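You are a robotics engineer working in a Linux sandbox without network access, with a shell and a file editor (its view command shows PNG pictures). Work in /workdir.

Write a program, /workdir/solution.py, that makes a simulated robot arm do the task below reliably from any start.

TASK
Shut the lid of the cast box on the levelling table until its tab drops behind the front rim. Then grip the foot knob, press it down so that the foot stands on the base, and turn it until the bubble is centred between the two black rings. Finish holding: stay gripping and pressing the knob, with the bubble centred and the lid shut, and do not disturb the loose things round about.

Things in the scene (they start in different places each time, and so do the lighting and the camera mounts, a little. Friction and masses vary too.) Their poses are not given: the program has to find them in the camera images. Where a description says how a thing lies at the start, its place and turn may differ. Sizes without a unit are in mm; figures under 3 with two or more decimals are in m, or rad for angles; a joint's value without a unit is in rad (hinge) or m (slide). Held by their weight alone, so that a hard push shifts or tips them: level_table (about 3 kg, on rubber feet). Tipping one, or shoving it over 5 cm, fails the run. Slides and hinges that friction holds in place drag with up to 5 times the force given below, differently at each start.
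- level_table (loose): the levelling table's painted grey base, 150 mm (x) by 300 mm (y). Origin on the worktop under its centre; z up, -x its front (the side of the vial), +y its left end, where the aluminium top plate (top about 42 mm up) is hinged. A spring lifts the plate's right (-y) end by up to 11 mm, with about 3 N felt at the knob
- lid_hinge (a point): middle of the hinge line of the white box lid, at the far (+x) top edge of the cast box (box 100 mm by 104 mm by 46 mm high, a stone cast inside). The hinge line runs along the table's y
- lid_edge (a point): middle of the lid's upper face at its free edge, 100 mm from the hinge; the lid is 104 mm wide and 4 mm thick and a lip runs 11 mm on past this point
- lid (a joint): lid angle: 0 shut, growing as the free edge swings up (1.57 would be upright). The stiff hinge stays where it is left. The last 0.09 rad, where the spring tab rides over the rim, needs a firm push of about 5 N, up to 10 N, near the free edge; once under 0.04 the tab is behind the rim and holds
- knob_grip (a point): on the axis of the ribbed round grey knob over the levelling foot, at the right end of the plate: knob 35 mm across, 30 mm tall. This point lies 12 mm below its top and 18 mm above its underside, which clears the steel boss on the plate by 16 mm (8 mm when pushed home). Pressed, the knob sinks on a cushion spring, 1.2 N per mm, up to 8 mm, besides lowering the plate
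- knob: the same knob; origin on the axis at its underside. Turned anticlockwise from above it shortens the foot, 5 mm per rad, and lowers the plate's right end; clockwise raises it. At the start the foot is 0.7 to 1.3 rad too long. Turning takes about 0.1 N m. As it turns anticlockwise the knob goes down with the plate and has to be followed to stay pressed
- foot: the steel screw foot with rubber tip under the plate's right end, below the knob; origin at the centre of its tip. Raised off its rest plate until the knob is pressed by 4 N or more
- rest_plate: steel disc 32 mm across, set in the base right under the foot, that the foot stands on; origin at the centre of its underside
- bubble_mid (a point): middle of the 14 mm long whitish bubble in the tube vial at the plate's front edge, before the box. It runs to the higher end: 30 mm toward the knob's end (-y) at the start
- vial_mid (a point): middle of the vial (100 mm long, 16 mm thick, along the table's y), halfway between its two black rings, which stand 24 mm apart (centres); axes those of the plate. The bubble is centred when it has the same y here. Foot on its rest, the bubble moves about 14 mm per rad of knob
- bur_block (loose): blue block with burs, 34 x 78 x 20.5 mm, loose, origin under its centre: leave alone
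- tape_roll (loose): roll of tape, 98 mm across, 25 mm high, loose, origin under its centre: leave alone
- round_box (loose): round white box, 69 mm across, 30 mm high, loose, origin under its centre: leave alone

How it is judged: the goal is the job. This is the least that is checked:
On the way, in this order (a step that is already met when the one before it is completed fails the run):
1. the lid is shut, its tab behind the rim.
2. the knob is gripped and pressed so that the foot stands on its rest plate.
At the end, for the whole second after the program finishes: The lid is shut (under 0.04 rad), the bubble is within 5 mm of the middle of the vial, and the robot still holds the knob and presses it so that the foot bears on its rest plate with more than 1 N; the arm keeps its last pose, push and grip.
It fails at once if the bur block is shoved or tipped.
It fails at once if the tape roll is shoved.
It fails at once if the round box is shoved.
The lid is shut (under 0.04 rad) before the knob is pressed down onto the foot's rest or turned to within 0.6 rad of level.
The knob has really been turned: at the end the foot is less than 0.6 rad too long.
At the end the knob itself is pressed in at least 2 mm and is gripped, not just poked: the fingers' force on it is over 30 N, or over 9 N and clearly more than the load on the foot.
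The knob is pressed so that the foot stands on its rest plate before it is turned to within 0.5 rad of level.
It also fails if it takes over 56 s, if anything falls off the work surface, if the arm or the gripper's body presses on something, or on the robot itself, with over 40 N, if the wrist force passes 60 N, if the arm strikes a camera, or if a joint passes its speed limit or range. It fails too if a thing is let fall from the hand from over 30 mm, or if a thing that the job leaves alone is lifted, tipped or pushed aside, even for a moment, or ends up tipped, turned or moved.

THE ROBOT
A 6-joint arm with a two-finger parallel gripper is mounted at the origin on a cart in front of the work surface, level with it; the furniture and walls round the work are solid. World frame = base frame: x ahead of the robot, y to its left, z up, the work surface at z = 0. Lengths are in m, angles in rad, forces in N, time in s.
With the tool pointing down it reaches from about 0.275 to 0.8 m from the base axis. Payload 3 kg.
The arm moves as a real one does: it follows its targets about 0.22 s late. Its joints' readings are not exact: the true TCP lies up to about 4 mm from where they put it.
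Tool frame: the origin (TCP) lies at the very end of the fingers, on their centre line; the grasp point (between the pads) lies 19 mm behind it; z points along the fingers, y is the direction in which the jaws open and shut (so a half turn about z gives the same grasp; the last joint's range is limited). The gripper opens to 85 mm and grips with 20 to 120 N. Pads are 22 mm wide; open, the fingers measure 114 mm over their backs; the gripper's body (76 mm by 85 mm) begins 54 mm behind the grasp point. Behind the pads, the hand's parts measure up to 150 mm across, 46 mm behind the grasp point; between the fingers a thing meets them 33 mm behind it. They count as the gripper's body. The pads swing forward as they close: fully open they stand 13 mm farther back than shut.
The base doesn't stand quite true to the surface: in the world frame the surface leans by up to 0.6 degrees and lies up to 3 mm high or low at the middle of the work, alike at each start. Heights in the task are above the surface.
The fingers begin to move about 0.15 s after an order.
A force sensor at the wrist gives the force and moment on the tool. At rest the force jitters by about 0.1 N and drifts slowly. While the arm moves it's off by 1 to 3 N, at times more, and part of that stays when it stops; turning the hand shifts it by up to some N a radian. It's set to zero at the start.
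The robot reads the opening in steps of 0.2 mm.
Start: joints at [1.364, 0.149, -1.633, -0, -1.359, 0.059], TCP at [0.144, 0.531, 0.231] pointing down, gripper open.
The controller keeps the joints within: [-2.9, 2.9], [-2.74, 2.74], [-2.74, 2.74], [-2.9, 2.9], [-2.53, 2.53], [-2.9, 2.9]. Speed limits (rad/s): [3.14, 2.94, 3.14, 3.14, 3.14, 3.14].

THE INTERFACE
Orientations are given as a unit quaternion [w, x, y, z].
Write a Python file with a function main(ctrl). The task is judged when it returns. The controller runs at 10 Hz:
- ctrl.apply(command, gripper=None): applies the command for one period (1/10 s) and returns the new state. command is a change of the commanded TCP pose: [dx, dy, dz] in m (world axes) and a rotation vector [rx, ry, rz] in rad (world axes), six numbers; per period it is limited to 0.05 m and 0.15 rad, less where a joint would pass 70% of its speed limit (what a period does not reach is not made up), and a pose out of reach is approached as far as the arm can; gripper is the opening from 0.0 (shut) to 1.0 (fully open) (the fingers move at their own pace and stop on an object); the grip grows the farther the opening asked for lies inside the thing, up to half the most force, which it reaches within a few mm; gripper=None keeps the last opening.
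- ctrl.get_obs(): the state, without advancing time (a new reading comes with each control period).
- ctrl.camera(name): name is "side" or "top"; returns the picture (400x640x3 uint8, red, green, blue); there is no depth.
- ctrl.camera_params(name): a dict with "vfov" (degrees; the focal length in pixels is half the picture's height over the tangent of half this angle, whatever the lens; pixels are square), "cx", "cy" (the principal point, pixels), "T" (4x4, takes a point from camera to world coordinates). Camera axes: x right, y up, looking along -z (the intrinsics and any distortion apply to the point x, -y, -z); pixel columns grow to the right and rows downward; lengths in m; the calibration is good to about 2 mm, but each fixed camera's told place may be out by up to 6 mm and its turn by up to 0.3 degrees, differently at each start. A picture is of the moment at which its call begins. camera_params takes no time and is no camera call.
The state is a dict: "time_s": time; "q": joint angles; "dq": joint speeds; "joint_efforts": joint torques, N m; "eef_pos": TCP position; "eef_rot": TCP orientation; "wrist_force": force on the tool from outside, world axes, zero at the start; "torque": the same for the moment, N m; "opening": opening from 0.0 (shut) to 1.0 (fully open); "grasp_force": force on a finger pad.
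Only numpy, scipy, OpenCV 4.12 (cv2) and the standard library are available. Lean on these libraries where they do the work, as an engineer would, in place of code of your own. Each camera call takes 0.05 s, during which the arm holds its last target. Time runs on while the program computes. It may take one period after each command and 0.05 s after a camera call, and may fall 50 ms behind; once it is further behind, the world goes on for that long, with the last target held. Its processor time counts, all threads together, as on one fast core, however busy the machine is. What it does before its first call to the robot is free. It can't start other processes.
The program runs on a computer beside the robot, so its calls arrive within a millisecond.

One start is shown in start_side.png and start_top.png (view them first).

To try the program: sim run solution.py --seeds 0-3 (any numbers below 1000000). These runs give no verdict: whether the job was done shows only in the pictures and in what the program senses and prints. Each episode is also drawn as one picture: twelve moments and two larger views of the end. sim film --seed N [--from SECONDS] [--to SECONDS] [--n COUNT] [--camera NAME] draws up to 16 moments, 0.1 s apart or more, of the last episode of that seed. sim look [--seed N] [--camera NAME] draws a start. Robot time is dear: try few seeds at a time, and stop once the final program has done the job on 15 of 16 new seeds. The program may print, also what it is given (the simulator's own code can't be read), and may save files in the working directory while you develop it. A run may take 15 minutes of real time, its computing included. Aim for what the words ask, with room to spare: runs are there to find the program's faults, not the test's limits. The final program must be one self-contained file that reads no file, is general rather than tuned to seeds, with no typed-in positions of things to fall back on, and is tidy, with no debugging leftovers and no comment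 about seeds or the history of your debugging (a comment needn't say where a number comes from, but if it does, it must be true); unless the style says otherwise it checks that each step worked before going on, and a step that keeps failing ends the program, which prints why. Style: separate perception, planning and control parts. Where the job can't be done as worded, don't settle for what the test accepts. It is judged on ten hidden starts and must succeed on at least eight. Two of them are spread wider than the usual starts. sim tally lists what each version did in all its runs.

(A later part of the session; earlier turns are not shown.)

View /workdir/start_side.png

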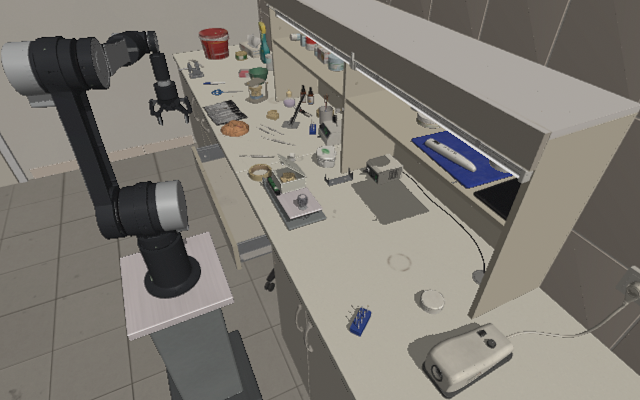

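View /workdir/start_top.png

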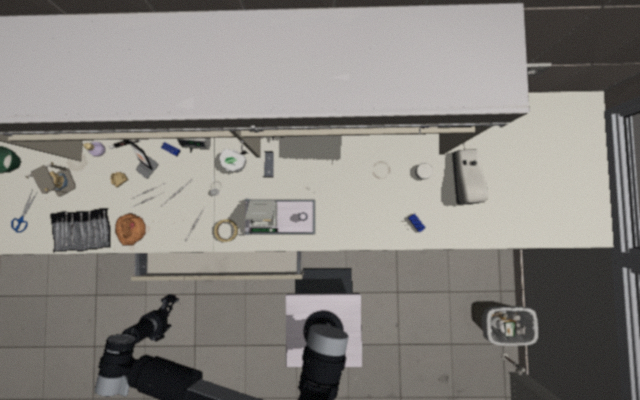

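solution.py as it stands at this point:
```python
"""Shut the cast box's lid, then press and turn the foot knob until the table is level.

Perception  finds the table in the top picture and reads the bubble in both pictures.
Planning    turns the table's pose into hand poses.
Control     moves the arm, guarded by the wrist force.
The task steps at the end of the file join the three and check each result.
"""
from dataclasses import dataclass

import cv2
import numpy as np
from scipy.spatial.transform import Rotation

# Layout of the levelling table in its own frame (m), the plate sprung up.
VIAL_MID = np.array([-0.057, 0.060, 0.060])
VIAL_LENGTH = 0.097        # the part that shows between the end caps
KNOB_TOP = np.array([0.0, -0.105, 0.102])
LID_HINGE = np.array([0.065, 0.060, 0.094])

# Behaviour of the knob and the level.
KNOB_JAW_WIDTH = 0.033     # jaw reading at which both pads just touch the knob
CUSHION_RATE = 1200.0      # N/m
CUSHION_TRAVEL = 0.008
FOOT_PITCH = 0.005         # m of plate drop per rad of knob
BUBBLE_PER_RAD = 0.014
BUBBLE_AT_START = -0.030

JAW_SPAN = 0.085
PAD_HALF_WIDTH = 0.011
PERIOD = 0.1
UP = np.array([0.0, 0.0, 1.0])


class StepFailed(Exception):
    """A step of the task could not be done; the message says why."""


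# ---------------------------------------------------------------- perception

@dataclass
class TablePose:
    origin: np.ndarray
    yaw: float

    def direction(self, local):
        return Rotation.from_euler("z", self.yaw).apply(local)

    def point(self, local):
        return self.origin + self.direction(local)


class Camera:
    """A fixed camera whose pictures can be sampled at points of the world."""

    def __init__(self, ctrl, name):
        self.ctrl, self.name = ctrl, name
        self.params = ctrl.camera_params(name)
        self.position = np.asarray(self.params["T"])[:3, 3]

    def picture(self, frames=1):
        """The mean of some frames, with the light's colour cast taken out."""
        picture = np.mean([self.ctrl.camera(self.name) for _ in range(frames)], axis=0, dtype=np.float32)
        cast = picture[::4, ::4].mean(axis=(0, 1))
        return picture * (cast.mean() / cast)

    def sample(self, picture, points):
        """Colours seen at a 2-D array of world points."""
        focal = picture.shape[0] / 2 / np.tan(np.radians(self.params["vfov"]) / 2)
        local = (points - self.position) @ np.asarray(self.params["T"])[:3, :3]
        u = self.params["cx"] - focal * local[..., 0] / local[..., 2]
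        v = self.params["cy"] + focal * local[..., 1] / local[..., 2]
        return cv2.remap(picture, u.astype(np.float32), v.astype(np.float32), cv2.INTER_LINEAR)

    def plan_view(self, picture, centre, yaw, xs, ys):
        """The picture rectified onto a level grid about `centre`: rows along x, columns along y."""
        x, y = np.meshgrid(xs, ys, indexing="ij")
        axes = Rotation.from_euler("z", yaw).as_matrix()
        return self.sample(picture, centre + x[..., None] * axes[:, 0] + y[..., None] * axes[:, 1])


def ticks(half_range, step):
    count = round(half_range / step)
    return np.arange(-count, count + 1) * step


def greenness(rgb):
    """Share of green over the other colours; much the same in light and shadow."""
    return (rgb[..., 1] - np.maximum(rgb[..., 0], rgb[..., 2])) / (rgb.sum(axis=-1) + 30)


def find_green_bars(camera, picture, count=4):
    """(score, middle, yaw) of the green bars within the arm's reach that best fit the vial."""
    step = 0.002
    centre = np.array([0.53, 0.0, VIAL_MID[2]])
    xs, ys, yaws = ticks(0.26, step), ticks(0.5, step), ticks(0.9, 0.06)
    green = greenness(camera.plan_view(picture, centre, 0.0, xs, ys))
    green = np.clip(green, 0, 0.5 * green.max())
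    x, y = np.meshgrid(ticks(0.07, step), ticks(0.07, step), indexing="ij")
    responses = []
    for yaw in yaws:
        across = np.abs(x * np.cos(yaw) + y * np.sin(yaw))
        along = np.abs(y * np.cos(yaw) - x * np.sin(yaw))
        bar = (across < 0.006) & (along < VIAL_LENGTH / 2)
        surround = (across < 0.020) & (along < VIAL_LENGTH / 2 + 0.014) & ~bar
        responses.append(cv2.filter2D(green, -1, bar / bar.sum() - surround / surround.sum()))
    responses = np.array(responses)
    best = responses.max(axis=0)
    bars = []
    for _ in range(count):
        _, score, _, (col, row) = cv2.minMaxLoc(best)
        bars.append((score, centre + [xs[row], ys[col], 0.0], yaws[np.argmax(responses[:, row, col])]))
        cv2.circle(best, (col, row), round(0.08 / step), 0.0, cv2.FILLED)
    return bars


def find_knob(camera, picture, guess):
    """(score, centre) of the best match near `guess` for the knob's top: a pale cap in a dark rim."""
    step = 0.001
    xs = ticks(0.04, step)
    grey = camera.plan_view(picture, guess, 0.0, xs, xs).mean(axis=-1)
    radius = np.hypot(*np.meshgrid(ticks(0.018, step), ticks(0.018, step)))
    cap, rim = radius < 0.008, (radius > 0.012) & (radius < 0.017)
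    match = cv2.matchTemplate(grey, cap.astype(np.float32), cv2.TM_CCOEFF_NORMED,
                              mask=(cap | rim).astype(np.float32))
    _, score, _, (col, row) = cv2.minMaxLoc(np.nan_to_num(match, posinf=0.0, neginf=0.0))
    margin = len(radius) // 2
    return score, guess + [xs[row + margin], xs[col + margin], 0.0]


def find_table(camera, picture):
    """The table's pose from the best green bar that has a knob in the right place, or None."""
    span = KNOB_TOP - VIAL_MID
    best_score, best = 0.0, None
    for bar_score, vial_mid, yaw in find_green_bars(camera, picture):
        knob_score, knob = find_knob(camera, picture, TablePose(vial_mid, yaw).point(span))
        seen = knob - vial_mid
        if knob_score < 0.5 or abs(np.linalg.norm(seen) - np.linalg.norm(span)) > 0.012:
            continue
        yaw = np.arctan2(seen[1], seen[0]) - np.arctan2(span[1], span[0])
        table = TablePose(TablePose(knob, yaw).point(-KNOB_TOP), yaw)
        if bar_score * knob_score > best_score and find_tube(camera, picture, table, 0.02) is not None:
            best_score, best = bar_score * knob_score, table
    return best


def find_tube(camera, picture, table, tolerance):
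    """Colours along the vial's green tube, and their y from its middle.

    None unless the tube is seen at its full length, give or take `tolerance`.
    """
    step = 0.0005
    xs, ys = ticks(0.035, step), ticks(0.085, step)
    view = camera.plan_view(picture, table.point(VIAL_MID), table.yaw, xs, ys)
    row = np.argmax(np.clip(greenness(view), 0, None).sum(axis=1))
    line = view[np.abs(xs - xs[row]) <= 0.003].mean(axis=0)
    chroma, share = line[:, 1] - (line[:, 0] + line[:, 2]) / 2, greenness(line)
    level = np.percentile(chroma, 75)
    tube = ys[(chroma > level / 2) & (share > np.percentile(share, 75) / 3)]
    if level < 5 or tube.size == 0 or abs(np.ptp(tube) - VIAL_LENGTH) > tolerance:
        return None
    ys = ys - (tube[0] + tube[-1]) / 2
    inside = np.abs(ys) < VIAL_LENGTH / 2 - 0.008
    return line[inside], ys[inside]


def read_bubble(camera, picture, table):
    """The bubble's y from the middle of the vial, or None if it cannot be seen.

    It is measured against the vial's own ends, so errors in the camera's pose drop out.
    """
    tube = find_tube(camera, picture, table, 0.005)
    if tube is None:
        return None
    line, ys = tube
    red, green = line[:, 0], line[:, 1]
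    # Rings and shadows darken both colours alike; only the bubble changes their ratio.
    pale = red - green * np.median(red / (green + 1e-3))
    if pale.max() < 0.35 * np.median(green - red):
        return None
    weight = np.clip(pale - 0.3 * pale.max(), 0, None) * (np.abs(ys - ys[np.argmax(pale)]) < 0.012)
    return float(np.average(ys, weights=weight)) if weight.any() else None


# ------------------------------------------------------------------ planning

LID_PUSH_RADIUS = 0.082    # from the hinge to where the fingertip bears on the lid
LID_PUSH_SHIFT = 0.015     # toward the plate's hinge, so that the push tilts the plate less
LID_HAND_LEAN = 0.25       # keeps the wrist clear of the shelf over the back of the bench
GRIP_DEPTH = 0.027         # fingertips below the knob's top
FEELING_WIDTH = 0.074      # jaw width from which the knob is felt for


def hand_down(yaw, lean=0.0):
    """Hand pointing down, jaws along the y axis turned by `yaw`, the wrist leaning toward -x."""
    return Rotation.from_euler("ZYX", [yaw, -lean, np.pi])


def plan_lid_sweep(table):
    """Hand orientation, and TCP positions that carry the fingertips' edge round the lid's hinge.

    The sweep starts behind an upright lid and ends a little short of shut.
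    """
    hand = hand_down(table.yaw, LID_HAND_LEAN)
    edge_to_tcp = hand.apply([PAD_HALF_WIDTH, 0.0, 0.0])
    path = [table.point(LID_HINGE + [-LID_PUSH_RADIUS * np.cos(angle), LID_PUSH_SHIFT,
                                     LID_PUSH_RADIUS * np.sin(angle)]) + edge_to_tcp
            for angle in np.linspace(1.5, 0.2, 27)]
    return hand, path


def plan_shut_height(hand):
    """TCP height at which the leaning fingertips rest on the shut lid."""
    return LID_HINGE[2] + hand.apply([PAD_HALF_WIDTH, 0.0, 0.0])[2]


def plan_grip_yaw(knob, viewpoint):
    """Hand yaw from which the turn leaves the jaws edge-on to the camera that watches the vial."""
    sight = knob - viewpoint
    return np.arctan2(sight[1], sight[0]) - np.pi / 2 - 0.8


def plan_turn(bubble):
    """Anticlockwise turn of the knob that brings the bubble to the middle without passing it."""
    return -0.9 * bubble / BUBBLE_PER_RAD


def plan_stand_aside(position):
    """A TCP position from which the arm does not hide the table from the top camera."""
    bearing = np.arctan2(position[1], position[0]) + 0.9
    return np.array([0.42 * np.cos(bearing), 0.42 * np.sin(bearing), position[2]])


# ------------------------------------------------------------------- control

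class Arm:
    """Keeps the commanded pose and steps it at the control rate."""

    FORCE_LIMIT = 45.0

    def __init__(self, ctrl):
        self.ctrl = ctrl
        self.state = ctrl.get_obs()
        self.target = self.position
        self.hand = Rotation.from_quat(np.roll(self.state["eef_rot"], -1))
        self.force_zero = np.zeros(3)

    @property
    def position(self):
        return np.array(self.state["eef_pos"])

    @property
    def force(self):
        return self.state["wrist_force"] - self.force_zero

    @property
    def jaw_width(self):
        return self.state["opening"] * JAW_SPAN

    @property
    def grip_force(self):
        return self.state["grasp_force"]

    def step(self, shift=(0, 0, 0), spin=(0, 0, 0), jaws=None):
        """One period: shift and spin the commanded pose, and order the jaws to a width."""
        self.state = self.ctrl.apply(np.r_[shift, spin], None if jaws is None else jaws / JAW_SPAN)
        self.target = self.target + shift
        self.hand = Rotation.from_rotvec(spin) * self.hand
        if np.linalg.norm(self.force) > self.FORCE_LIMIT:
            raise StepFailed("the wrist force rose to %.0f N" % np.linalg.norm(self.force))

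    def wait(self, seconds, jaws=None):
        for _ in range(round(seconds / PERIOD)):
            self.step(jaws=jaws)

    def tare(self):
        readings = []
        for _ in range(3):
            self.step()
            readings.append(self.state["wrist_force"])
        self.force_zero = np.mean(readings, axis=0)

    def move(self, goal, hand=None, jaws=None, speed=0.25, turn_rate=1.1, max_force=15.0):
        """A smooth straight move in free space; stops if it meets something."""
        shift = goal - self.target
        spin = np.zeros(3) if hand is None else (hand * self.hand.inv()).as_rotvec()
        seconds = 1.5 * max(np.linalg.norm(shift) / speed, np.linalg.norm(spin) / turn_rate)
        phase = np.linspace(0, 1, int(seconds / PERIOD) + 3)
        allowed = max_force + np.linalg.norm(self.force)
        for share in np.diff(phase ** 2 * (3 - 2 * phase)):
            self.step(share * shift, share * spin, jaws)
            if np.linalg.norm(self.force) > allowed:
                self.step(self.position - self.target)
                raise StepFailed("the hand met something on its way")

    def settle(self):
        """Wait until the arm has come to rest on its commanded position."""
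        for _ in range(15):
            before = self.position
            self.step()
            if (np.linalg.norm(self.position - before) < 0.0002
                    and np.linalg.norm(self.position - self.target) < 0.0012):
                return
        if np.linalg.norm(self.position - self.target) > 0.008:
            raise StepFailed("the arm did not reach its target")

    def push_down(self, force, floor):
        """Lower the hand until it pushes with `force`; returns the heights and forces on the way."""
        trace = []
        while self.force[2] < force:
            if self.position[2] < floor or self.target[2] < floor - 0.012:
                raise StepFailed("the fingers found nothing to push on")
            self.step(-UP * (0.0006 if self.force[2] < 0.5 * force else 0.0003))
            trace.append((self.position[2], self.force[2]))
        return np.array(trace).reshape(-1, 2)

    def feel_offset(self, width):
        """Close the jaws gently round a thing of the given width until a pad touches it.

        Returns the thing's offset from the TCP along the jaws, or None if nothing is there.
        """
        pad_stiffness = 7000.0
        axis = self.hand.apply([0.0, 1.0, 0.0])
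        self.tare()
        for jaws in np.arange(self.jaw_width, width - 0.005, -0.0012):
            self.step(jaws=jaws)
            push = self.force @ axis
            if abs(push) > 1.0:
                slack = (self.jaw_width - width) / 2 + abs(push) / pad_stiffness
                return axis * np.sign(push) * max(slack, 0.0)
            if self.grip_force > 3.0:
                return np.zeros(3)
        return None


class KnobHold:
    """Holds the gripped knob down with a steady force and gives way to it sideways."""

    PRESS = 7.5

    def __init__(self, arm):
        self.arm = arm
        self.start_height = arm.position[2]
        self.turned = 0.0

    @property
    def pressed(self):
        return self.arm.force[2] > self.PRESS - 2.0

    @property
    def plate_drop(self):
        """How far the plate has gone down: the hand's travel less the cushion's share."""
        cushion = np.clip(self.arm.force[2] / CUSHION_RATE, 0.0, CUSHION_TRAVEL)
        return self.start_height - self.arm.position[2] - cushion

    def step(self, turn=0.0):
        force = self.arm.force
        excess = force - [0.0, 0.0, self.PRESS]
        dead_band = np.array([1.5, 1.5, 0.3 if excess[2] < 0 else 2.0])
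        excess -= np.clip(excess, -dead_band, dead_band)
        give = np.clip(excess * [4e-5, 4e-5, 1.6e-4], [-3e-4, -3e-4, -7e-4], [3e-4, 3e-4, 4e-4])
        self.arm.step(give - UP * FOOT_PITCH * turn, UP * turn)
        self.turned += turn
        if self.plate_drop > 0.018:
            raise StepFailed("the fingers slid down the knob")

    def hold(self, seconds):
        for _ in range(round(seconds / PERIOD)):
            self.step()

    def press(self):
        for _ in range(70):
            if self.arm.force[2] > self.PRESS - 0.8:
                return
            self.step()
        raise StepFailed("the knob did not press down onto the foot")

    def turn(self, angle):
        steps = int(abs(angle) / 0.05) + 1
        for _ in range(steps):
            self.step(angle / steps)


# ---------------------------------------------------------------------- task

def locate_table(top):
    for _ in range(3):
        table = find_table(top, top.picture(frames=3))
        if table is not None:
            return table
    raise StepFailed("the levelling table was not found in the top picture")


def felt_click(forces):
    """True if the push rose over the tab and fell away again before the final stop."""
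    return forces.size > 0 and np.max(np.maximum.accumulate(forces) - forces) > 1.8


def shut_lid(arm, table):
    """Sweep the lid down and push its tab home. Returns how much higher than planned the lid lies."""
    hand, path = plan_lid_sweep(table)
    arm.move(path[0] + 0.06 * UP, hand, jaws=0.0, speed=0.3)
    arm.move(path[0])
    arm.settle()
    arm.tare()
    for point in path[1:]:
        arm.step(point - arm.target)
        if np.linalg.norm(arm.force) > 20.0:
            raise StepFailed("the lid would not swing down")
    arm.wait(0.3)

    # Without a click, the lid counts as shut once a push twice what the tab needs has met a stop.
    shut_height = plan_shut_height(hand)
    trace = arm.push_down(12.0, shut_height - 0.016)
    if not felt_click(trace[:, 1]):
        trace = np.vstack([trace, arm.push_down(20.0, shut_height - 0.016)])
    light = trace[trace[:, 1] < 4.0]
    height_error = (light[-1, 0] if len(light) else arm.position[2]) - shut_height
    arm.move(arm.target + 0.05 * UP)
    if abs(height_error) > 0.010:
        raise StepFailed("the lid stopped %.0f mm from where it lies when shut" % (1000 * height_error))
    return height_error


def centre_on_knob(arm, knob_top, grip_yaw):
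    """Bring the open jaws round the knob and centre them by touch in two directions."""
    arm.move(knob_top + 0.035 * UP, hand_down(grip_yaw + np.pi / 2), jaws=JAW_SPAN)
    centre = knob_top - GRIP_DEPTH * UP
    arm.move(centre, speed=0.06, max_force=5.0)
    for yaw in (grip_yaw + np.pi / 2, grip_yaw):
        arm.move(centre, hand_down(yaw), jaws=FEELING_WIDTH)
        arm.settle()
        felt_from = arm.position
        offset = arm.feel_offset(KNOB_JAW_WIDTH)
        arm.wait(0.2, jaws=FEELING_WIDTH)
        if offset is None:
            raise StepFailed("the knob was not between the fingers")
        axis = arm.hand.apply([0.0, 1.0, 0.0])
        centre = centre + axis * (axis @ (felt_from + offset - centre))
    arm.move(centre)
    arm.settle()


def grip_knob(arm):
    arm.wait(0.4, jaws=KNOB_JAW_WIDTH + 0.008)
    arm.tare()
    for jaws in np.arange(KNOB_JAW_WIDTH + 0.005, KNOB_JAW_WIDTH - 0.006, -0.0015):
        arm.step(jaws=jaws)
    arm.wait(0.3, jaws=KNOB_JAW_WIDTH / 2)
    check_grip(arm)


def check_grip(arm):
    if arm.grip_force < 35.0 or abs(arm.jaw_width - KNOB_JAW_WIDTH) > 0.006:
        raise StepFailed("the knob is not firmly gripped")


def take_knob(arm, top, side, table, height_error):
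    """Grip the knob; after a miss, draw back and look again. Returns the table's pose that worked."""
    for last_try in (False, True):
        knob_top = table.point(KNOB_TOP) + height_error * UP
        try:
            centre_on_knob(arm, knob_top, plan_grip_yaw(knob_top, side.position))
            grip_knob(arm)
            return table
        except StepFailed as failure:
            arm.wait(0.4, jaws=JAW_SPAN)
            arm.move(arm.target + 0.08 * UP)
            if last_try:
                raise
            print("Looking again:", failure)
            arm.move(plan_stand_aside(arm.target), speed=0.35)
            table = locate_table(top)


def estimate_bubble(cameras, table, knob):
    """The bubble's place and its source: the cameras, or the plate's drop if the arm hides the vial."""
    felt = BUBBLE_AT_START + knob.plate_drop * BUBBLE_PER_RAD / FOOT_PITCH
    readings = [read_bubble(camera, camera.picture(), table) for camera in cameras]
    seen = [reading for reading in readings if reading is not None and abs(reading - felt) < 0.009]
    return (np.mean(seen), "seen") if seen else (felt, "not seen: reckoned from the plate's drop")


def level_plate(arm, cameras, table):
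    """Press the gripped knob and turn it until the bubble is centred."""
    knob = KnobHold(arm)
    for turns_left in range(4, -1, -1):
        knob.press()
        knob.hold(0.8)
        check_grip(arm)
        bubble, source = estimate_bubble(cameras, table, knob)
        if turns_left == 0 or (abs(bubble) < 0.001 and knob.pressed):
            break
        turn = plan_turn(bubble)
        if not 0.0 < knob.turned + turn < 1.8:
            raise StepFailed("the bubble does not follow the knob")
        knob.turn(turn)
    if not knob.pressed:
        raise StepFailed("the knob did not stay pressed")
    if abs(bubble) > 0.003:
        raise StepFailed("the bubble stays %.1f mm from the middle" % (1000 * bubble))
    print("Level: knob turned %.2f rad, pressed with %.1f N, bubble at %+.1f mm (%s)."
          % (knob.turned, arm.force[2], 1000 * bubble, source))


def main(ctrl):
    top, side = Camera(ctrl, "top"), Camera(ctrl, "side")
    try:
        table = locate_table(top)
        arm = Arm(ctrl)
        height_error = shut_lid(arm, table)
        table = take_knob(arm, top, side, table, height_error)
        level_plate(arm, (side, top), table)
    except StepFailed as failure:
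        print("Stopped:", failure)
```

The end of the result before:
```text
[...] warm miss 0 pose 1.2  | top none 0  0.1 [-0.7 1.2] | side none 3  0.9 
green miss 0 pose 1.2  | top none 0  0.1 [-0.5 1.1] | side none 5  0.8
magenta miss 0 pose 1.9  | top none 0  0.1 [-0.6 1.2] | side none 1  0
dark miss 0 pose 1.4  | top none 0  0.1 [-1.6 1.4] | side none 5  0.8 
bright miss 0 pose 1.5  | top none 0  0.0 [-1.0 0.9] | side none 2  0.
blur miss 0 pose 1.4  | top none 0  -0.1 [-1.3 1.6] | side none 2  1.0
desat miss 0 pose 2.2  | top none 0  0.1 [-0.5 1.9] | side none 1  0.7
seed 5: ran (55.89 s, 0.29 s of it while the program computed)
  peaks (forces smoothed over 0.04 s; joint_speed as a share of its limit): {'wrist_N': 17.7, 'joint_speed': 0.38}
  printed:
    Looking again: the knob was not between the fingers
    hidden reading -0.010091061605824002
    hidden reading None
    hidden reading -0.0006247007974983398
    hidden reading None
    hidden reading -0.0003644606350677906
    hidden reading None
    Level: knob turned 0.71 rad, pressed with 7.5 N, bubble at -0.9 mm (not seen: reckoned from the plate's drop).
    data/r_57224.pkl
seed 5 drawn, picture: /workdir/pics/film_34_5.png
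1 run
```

```bash
cd /workdir; sed -i 's/speed=0.25, turn_rate=1.1/speed=0.3, turn_rate=1.4/; s/jaws=0.0, speed=0.3)/jaws=0.0, speed=0.35)/; s/width - 0.005, -0.0012)/width - 0.005, -0.0015)/' solution.py; grep -n "DBG" solution.py; sim run solution.py --seeds 100-103
```

```text
seed 100: ran (36.63 s, 0.17 s of it while the program computed)
  peaks (forces smoothed over 0.04 s; joint_speed as a share of its limit): {'wrist_N': 17.56, 'joint_speed': 0.47}
  printed:
    Level: knob turned 0.89 rad, pressed with 7.7 N, bubble at +0.4 mm (seen).
seed 101: ran (34.01 s, 0.16 s of it while the program computed)
  peaks (forces smoothed over 0.04 s; joint_speed as a share of its limit): {'wrist_N': 16.24, 'joint_speed': 0.4}
  printed:
    Level: knob turned 0.98 rad, pressed with 7.7 N, bubble at -0.1 mm (seen).
seed 102: ran (32.82 s, 0.17 s of it while the program computed)
  peaks (forces smoothed over 0.04 s; joint_speed as a share of its limit): {'wrist_N': 16.04, 'joint_speed': 0.42}
  printed:
    Level: knob turned 0.71 rad, pressed with 7.5 N, bubble at -0.1 mm (seen).
seed 103: ran (34.02 s, 0.17 s of it while the program computed)
  peaks (forces smoothed over 0.04 s; joint_speed as a share of its limit): {'wrist_N': 15.3, 'joint_speed': 0.4}
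  printed:
    Level: knob turned 0.79 rad, pressed with 7.8 N, bubble at -0.1 mm (seen).
seed 100 drawn, picture: /workdir/pics/film_38_100.png
seed 101 drawn, picture: /workdir/pics/film_38_101.png
seed 102 drawn, picture: /workdir/pics/film_38_102.png
seed 103 drawn, picture: /workdir/pics/film_38_103.png
4 run
```

View /workdir/pics/film_38_100.png

```bash
cd /workdir; sim film --seed 100 --from 6 --to 14 --n 6 --camera side
```

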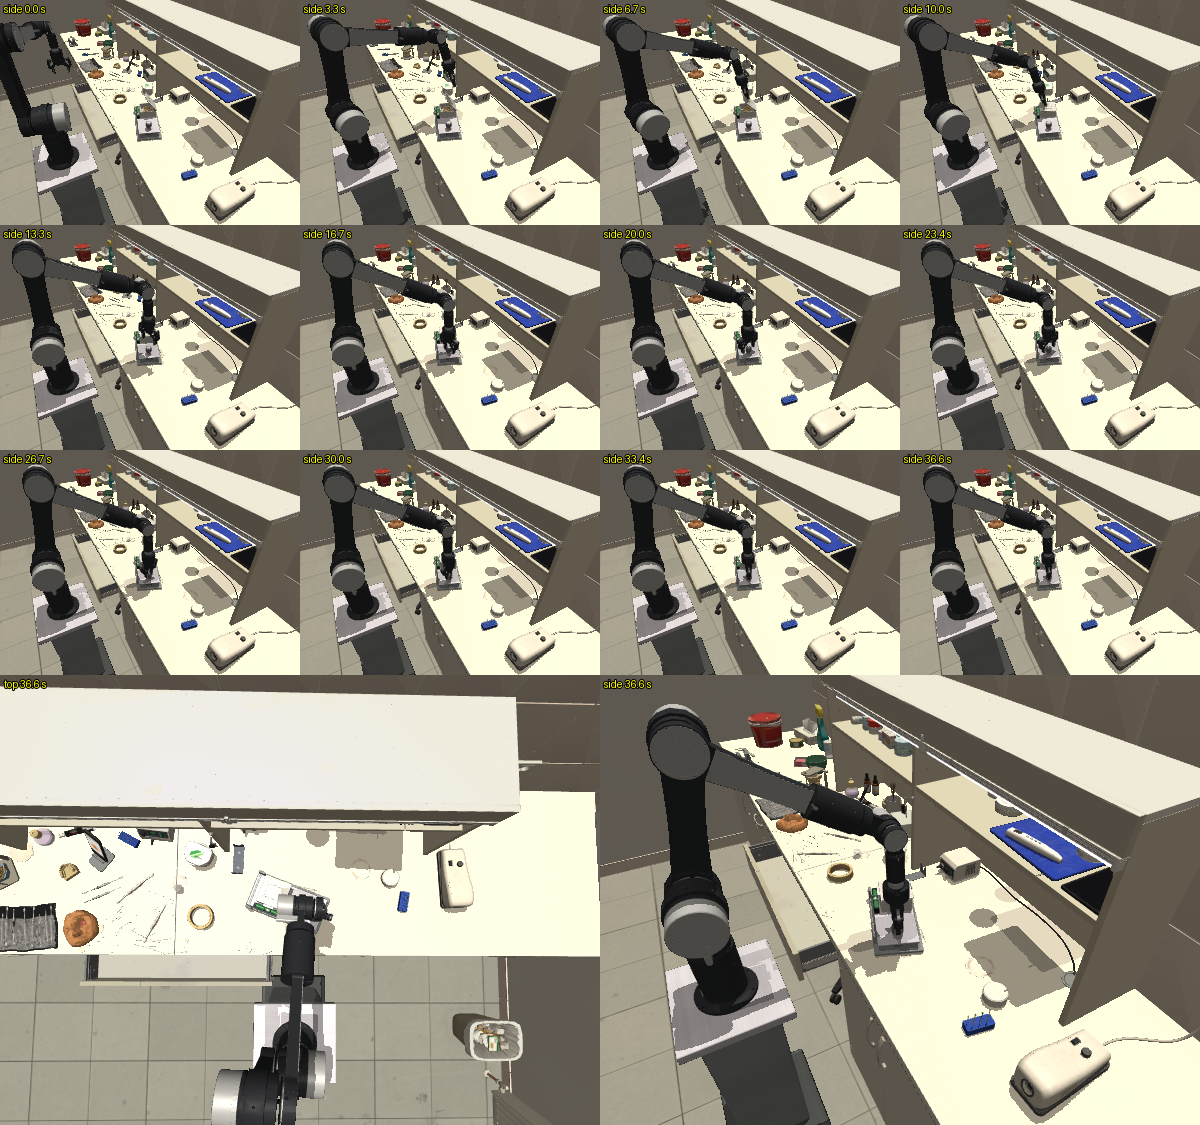

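```text
picture: /workdir/pics/part_0_100.png
```

```bash
cd /workdir; sed -n '1,60p;165,500p' solution.py
```

```text
"""Shut the cast box's lid, then press and turn the foot knob until the table is level.

Perception  finds the table in the top picture and reads the bubble in both pictures.
Planning    turns the table's pose into hand poses.
Control     moves the arm, guarded by the wrist force.
The task steps at the end of the file join the three and check each result.
"""
from dataclasses import dataclass

import cv2
import numpy as np
from scipy.spatial.transform import Rotation

# Layout of the levelling table in its own frame (m), the plate sprung up.
VIAL_MID = np.array([-0.057, 0.060, 0.060])
VIAL_LENGTH = 0.097        # the part that shows between the end caps
KNOB_TOP = np.array([0.0, -0.105, 0.102])
LID_HINGE = np.array([0.065, 0.060, 0.094])

# Behaviour of the knob and the level.
KNOB_JAW_WIDTH = 0.033     # jaw reading at which both pads just touch the knob
CUSHION_RATE = 1200.0      # N/m
CUSHION_TRAVEL = 0.008
FOOT_PITCH = 0.005         # m of plate drop per rad of knob
BUBBLE_PER_RAD = 0.014
BUBBLE_AT_START = -0.030

JAW_SPAN = 0.085
PAD_HALF_WIDTH = 0.011
PERIOD = 0.1
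UP = np.array([0.0, 0.0, 1.0])


class StepFailed(Exception):
    """A step of the task could not be done; the message says why."""


# ---------------------------------------------------------------- perception

@dataclass
class TablePose:
    origin: np.ndarray
    yaw: float

    def direction(self, local):
        return Rotation.from_euler("z", self.yaw).apply(local)

    def point(self, local):
        return self.origin + self.direction(local)


class Camera:
    """A fixed camera whose pictures can be sampled at points of the world."""

    def __init__(self, ctrl, name):
        self.ctrl, self.name = ctrl, name
        self.params = ctrl.camera_params(name)
        self.position = np.asarray(self.params["T"])[:3, 3]

    def picture(self, frames=1):

def read_bubble(camera, picture, table):
    """The bubble's y from the middle of the vial, or None if it cannot be seen.

    It is measured against the vial's own ends, so errors in the camera's pose drop out.
    """
    tube = find_tube(camera, picture, table, 0.005)
    if tube is None:
        return None
    line, ys = tube
    red, green = line[:, 0], line[:, 1]
    # Rings and shadows darken both colours alike; only the bubble changes their ratio.
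    pale = red - green * np.median(red / (green + 1e-3))
    if pale.max() < 0.35 * np.median(green - red):
        return None
    weight = np.clip(pale - 0.3 * pale.max(), 0, None) * (np.abs(ys - ys[np.argmax(pale)]) < 0.012)
    return float(np.average(ys, weights=weight)) if weight.any() else None


# ------------------------------------------------------------------ planning

LID_PUSH_RADIUS = 0.082    # from the hinge to where the fingertip bears on the lid
LID_PUSH_SHIFT = 0.015     # toward the plate's hinge, so that the push tilts the plate less
LID_HAND_LEAN = 0.25       # keeps the wrist clear of the shelf over the back of the bench
GRIP_DEPTH = 0.027         # fingertips below the knob's top
FEELING_WIDTH = 0.074      # jaw width from which the knob is felt for


def hand_down(yaw, lean=0.0):
    """Hand pointing down, jaws along the y axis turned by `yaw`, the wrist leaning toward -x."""
    return Rotation.from_euler("ZYX", [yaw, -lean, np.pi])


def plan_lid_sweep(table):
    """Hand orientation, and TCP positions that carry the fingertips' edge round the lid's hinge.

    The sweep starts behind an upright lid and ends a little short of shut.
    """
    hand = hand_down(table.yaw, LID_HAND_LEAN)
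    edge_to_tcp = hand.apply([PAD_HALF_WIDTH, 0.0, 0.0])
    path = [table.point(LID_HINGE + [-LID_PUSH_RADIUS * np.cos(angle), LID_PUSH_SHIFT,
                                     LID_PUSH_RADIUS * np.sin(angle)]) + edge_to_tcp
            for angle in np.linspace(1.5, 0.2, 27)]
    return hand, path


def plan_shut_height(hand):
    """TCP height at which the leaning fingertips rest on the shut lid."""
    return LID_HINGE[2] + hand.apply([PAD_HALF_WIDTH, 0.0, 0.0])[2]


def plan_grip_yaw(knob, viewpoint):
    """Hand yaw from which the turn leaves the jaws edge-on to the camera that watches the vial."""
    sight = knob - viewpoint
    return np.arctan2(sight[1], sight[0]) - np.pi / 2 - 0.8


def plan_turn(bubble):
    """Anticlockwise turn of the knob that brings the bubble to the middle without passing it."""
    return -0.9 * bubble / BUBBLE_PER_RAD


def plan_stand_aside(position):
    """A TCP position from which the arm does not hide the table from the top camera."""
    bearing = np.arctan2(position[1], position[0]) + 0.9
    return np.array([0.42 * np.cos(bearing), 0.42 * np.sin(bearing), position[2]])


# ------------------------------------------------------------------- control

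class Arm:
    """Keeps the commanded pose and steps it at the control rate."""

    FORCE_LIMIT = 45.0

    def __init__(self, ctrl):
        self.ctrl = ctrl
        self.state = ctrl.get_obs()
        self.target = self.position
        self.hand = Rotation.from_quat(np.roll(self.state["eef_rot"], -1))
        self.force_zero = np.zeros(3)

    @property
    def position(self):
        return np.array(self.state["eef_pos"])

    @property
    def force(self):
        return self.state["wrist_force"] - self.force_zero

    @property
    def jaw_width(self):
        return self.state["opening"] * JAW_SPAN

    @property
    def grip_force(self):
        return self.state["grasp_force"]

    def step(self, shift=(0, 0, 0), spin=(0, 0, 0), jaws=None):
        """One period: shift and spin the commanded pose, and order the jaws to a width."""
        self.state = self.ctrl.apply(np.r_[shift, spin], None if jaws is None else jaws / JAW_SPAN)
        self.target = self.target + shift
        self.hand = Rotation.from_rotvec(spin) * self.hand
        if np.linalg.norm(self.force) > self.FORCE_LIMIT:
            raise StepFailed("the wrist force rose to %.0f N" % np.linalg.norm(self.force))

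    def wait(self, seconds, jaws=None):
        for _ in range(round(seconds / PERIOD)):
            self.step(jaws=jaws)

    def tare(self):
        readings = []
        for _ in range(3):
            self.step()
            readings.append(self.state["wrist_force"])
        self.force_zero = np.mean(readings, axis=0)

    def move(self, goal, hand=None, jaws=None, speed=0.3, turn_rate=1.4, max_force=15.0):
        """A smooth straight move in free space; stops if it meets something."""
        shift = goal - self.target
        spin = np.zeros(3) if hand is None else (hand * self.hand.inv()).as_rotvec()
        seconds = 1.5 * max(np.linalg.norm(shift) / speed, np.linalg.norm(spin) / turn_rate)
        phase = np.linspace(0, 1, int(seconds / PERIOD) + 3)
        allowed = max_force + np.linalg.norm(self.force)
        for share in np.diff(phase ** 2 * (3 - 2 * phase)):
            self.step(share * shift, share * spin, jaws)
            if np.linalg.norm(self.force) > allowed:
                self.step(self.position - self.target)
                raise StepFailed("the hand met something on its way")

    def settle(self):
        """Wait until the arm has come to rest on its commanded position."""
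        for _ in range(15):
            before = self.position
            self.step()
            if (np.linalg.norm(self.position - before) < 0.0002
                    and np.linalg.norm(self.position - self.target) < 0.0012):
                return
        if np.linalg.norm(self.position - self.target) > 0.008:
            raise StepFailed("the arm did not reach its target")

    def push_down(self, force, floor):
        """Lower the hand until it pushes with `force`; returns the heights and forces on the way."""
        trace = []
        while self.force[2] < force:
            if self.position[2] < floor or self.target[2] < floor - 0.012:
                raise StepFailed("the fingers found nothing to push on")
            self.step(-UP * (0.0006 if self.force[2] < 0.5 * force else 0.0003))
            trace.append((self.position[2], self.force[2]))
        return np.array(trace).reshape(-1, 2)

    def feel_offset(self, width):
        """Close the jaws gently round a thing of the given width until a pad touches it.

        Returns the thing's offset from the TCP along the jaws, or None if nothing is there.
        """
        pad_stiffness = 7000.0
        axis = self.hand.apply([0.0, 1.0, 0.0])
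        self.tare()
        for jaws in np.arange(self.jaw_width, width - 0.005, -0.0015):
            self.step(jaws=jaws)
            push = self.force @ axis
            if abs(push) > 1.0:
                slack = (self.jaw_width - width) / 2 + abs(push) / pad_stiffness
                return axis * np.sign(push) * max(slack, 0.0)
            if self.grip_force > 3.0:
                return np.zeros(3)
        return None


class KnobHold:
    """Holds the gripped knob down with a steady force and gives way to it sideways."""

    PRESS = 7.5

    def __init__(self, arm):
        self.arm = arm
        self.start_height = arm.position[2]
        self.turned = 0.0

    @property
    def pressed(self):
        return self.arm.force[2] > self.PRESS - 2.0

    @property
    def plate_drop(self):
        """How far the plate has gone down: the hand's travel less the cushion's share."""
        cushion = np.clip(self.arm.force[2] / CUSHION_RATE, 0.0, CUSHION_TRAVEL)
        return self.start_height - self.arm.position[2] - cushion

    def step(self, turn=0.0):
        force = self.arm.force
        excess = force - [0.0, 0.0, self.PRESS]
        dead_band = np.array([1.5, 1.5, 0.3 if excess[2] < 0 else 2.0])
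        excess -= np.clip(excess, -dead_band, dead_band)
        give = np.clip(excess * [4e-5, 4e-5, 1.6e-4], [-3e-4, -3e-4, -7e-4], [3e-4, 3e-4, 4e-4])
        self.arm.step(give - UP * FOOT_PITCH * turn, UP * turn)
        self.turned += turn
        if self.plate_drop > 0.018:
            raise StepFailed("the fingers slid down the knob")

    def hold(self, seconds):
        for _ in range(round(seconds / PERIOD)):
            self.step()

    def press(self):
        for _ in range(70):
            if self.arm.force[2] > self.PRESS - 0.8:
                return
            self.step()
        raise StepFailed("the knob did not press down onto the foot")

    def turn(self, angle):
        steps = int(abs(angle) / 0.05) + 1
        for _ in range(steps):
            self.step(angle / steps)


# ---------------------------------------------------------------------- task

def locate_table(top):
    for _ in range(3):
        table = find_table(top, top.picture(frames=3))
        if table is not None:
            return table
    raise StepFailed("the levelling table was not found in the top picture")


def felt_click(forces):
    """True if the push rose over the tab and fell away again before the final stop."""
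    return forces.size > 0 and np.max(np.maximum.accumulate(forces) - forces) > 1.8


def shut_lid(arm, table):
    """Sweep the lid down and push its tab home. Returns how much higher than planned the lid lies."""
    hand, path = plan_lid_sweep(table)
    arm.move(path[0] + 0.06 * UP, hand, jaws=0.0, speed=0.35)
    arm.move(path[0])
    arm.settle()
    arm.tare()
    for point in path[1:]:
        arm.step(point - arm.target)
        if np.linalg.norm(arm.force) > 20.0:
            raise StepFailed("the lid would not swing down")
    arm.wait(0.3)

    # Without a click, the lid counts as shut once a push twice what the tab needs has met a stop.
    shut_height = plan_shut_height(hand)
    trace = arm.push_down(12.0, shut_height - 0.016)
    if not felt_click(trace[:, 1]):
        trace = np.vstack([trace, arm.push_down(20.0, shut_height - 0.016)])
    light = trace[trace[:, 1] < 4.0]
    height_error = (light[-1, 0] if len(light) else arm.position[2]) - shut_height
    arm.move(arm.target + 0.05 * UP)
    if abs(height_error) > 0.010:
        raise StepFailed("the lid stopped %.0f mm from where it lies when shut" % (1000 * height_error))
    return height_error


def centre_on_knob(arm, knob_top, grip_yaw):
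    """Bring the open jaws round the knob and centre them by touch in two directions."""
    arm.move(knob_top + 0.035 * UP, hand_down(grip_yaw + np.pi / 2), jaws=JAW_SPAN)
    centre = knob_top - GRIP_DEPTH * UP
    arm.move(centre, speed=0.06, max_force=5.0)
    for yaw in (grip_yaw + np.pi / 2, grip_yaw):
        arm.move(centre, hand_down(yaw), jaws=FEELING_WIDTH)
        arm.settle()
        felt_from = arm.position
        offset = arm.feel_offset(KNOB_JAW_WIDTH)
        arm.wait(0.2, jaws=FEELING_WIDTH)
        if offset is None:
            raise StepFailed("the knob was not between the fingers")
        axis = arm.hand.apply([0.0, 1.0, 0.0])
        centre = centre + axis * (axis @ (felt_from + offset - centre))
    arm.move(centre)
    arm.settle()


def grip_knob(arm):
    arm.wait(0.4, jaws=KNOB_JAW_WIDTH + 0.008)
    arm.tare()
    for jaws in np.arange(KNOB_JAW_WIDTH + 0.005, KNOB_JAW_WIDTH - 0.006, -0.0015):
        arm.step(jaws=jaws)
    arm.wait(0.3, jaws=KNOB_JAW_WIDTH / 2)
    check_grip(arm)


def check_grip(arm):
    if arm.grip_force < 35.0 or abs(arm.jaw_width - KNOB_JAW_WIDTH) > 0.006:
        raise StepFailed("the knob is not firmly gripped")


def take_knob(arm, top, side, table, height_error):
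    """Grip the knob; after a miss, draw back and look again. Returns the table's pose that worked."""
    for last_try in (False, True):
        knob_top = table.point(KNOB_TOP) + height_error * UP
        try:
            centre_on_knob(arm, knob_top, plan_grip_yaw(knob_top, side.position))
            grip_knob(arm)
            return table
        except StepFailed as failure:
            arm.wait(0.4, jaws=JAW_SPAN)
            arm.move(arm.target + 0.08 * UP)
            if last_try:
                raise
            print("Looking again:", failure)
            arm.move(plan_stand_aside(arm.target), speed=0.35)
            table = locate_table(top)


def estimate_bubble(cameras, table, knob):
    """The bubble's place and its source: the cameras, or the plate's drop if the arm hides the vial."""
    felt = BUBBLE_AT_START + knob.plate_drop * BUBBLE_PER_RAD / FOOT_PITCH
    readings = [read_bubble(camera, camera.picture(), table) for camera in cameras]
    seen = [reading for reading in readings if reading is not None and abs(reading - felt) < 0.009]
    return (np.mean(seen), "seen") if seen else (felt, "not seen: reckoned from the plate's drop")


def level_plate(arm, cameras, table):
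    """Press the gripped knob and turn it until the bubble is centred."""
    knob = KnobHold(arm)
    for turns_left in range(4, -1, -1):
        knob.press()
        knob.hold(0.8)
        check_grip(arm)
        bubble, source = estimate_bubble(cameras, table, knob)
        if turns_left == 0 or (abs(bubble) < 0.001 and knob.pressed):
            break
        turn = plan_turn(bubble)
        if not 0.0 < knob.turned + turn < 1.8:
            raise StepFailed("the bubble does not follow the knob")
        knob.turn(turn)
    if not knob.pressed:
        raise StepFailed("the knob did not stay pressed")
    if abs(bubble) > 0.003:
        raise StepFailed("the bubble stays %.1f mm from the middle" % (1000 * bubble))
```

```bash
cd /workdir; sim run solution.py --seeds 104-109 | grep -v "drawn\|printed"
```

```text
seed 104: ran (34.42 s, 0.17 s of it while the program computed)
  peaks (forces smoothed over 0.04 s; joint_speed as a share of its limit): {'wrist_N': 17.02, 'joint_speed': 0.45}
    Level: knob turned 0.79 rad, pressed with 7.3 N, bubble at +0.2 mm (seen).
seed 105: ran (33.72 s, 0.17 s of it while the program computed)
  peaks (forces smoothed over 0.04 s; joint_speed as a share of its limit): {'wrist_N': 15.66, 'joint_speed': 0.4}
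    Level: knob turned 0.86 rad, pressed with 7.8 N, bubble at +0.3 mm (seen).
seed 106: ran (35.31 s, 0.16 s of it while the program computed)
  peaks (forces smoothed over 0.04 s; joint_speed as a share of its limit): {'wrist_N': 16.87, 'joint_speed': 0.4}
    Level: knob turned 0.75 rad, pressed with 7.4 N, bubble at -0.7 mm (seen).
seed 107: ran (32.11 s, 0.16 s of it while the program computed)
  peaks (forces smoothed over 0.04 s; joint_speed as a share of its limit): {'wrist_N': 16.19, 'joint_speed': 0.4}
    Level: knob turned 0.66 rad, pressed with 7.6 N, bubble at +0.0 mm (seen).
seed 108: ran (34.0 s, 0.15 s of it while the program computed)
  peaks (forces smoothed over 0.04 s; joint_speed as a share of its limit): {'wrist_N': 16.76, 'joint_speed': 0.4}
    Level: knob turned 0.68 rad, pressed with 7.3 N, bubble at -0.9 mm (seen).
seed 109: ran (32.9 s, 0.15 s of it while the program computed)
  peaks (forces smoothed over 0.04 s; joint_speed as a share of its limit): {'wrist_N': 17.26, 'joint_speed': 0.44}
    Level: knob turned 0.77 rad, pressed with 7.4 N, bubble at +0.3 mm (seen).
6 run
```

```bash
cd /workdir; sim run solution.py --seeds 110-115 | grep -v "drawn\|printed"; sim tally solution.py; python3 -c "
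import cv2,glob,numpy as np
t=[]
for s in range(100,116):
    im=cv2.imread(glob.glob('pics/film_*_%d.png'%s)[0]);c=cv2.resize(im[865:980,835:955],None,fx=4,fy=4,interpolation=cv2.INTER_CUBIC);cv2.putText(c,str(s),(5,25),0,.8,(0,0,255),2);t.append(c)
cv2.imwrite('z.png',cv2.vconcat([cv2.hconcat(t[k:k+4]) for k in range(0,16,4)]))"
```

View /workdir/z.png

```text
seed 110: ran (32.42 s, 0.17 s of it while the program computed)
  peaks (forces smoothed over 0.04 s; joint_speed as a share of its limit): {'wrist_N': 16.82, 'joint_speed': 0.4}
    Level: knob turned 0.93 rad, pressed with 7.5 N, bubble at -0.3 mm (seen).
seed 111: ran (35.13 s, 0.17 s of it while the program computed)
  peaks (forces smoothed over 0.04 s; joint_speed as a share of its limit): {'wrist_N': 18.18, 'joint_speed': 0.4}
    Level: knob turned 1.14 rad, pressed with 7.6 N, bubble at -0.1 mm (seen).
seed 112: ran (34.52 s, 0.17 s of it while the program computed)
  peaks (forces smoothed over 0.04 s; joint_speed as a share of its limit): {'wrist_N': 16.08, 'joint_speed': 0.49}
    Level: knob turned 0.71 rad, pressed with 7.9 N, bubble at -1.0 mm (seen).
seed 113: ran (32.59 s, 0.14 s of it while the program computed)
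  peaks (forces smoothed over 0.04 s; joint_speed as a share of its limit): {'wrist_N': 16.47, 'joint_speed': 0.4}
    Level: knob turned 0.63 rad, pressed with 7.7 N, bubble at -0.9 mm (seen).
seed 114: ran (33.49 s, 0.14 s of it while the program computed)
  peaks (forces smoothed over 0.04 s; joint_speed as a share of its limit): {'wrist_N': 17.29, 'joint_speed': 0.4}
    Level: knob turned 0.87 rad, pressed with 7.2 N, bubble at -1.0 mm (seen).
seed 115: ran (35.31 s, 0.16 s of it while the program computed)
  peaks (forces smoothed over 0.04 s; joint_speed as a share of its limit): {'wrist_N': 16.26, 'joint_speed': 0.4}
    Level: knob turned 0.77 rad, pressed with 7.9 N, bubble at +0.3 mm (seen).
6 run
version 1, cap.py: 8 runs, on seeds 0-7; peak wrist force 0 N, highest fall 0 mm, largest shift of a thing to be left alone 0 mm
version 2, exp1.py: 2 runs, on seeds 0-1; peak wrist force 30 N, highest fall 0 mm, largest shift of a thing to be left alone 0 mm
version 3, dev.py: 3 runs, on seeds 2-4; peak wrist force 19 N, highest fall 0 mm, largest shift of a thing to be left alone 0 mm
version 4, cap.py: 20 runs, on seeds 10-29; peak wrist force 0 N, highest fall 0 mm, largest shift of a thing to be left alone 0 mm
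version 5, dev.py: 1 runs, on seeds 5; peak wrist force 18 N, highest fall 0 mm, largest shift of a thing to be left alone 0 mm
version 6, solution.py as it stands: 16 runs, on seeds 100-115; peak wrist force 18 N, highest fall 0 mm, largest shift of a thing to be left alone 0 mm
```

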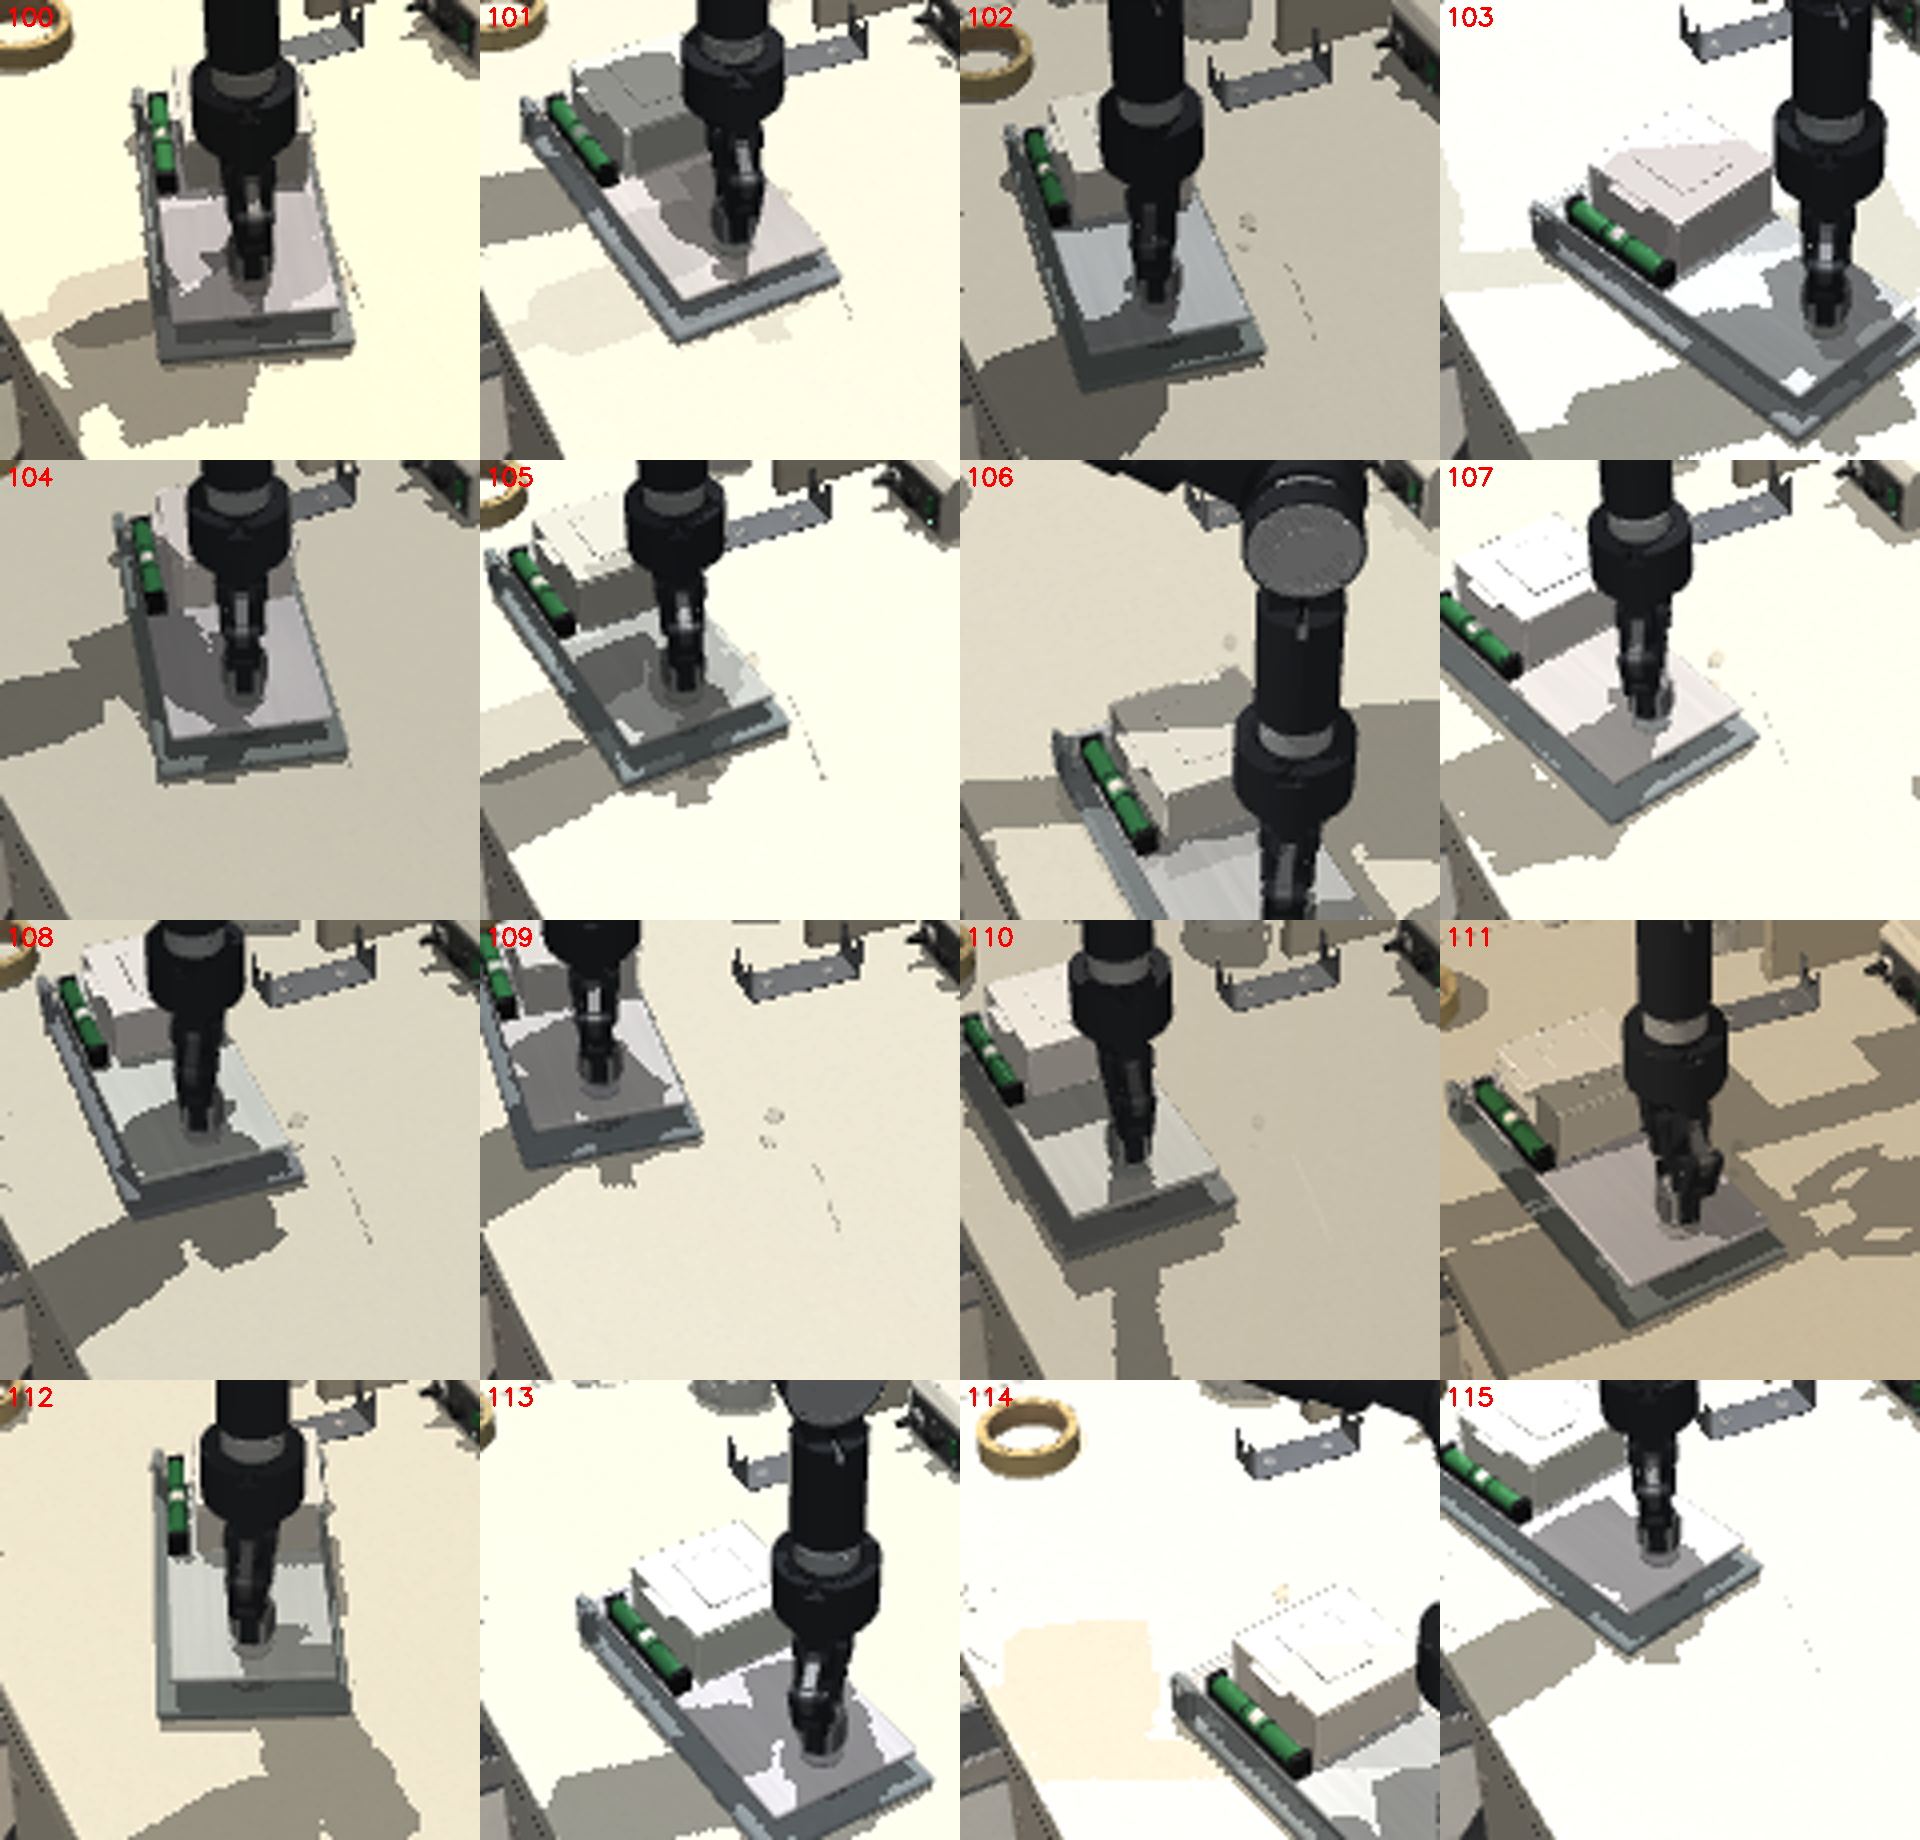

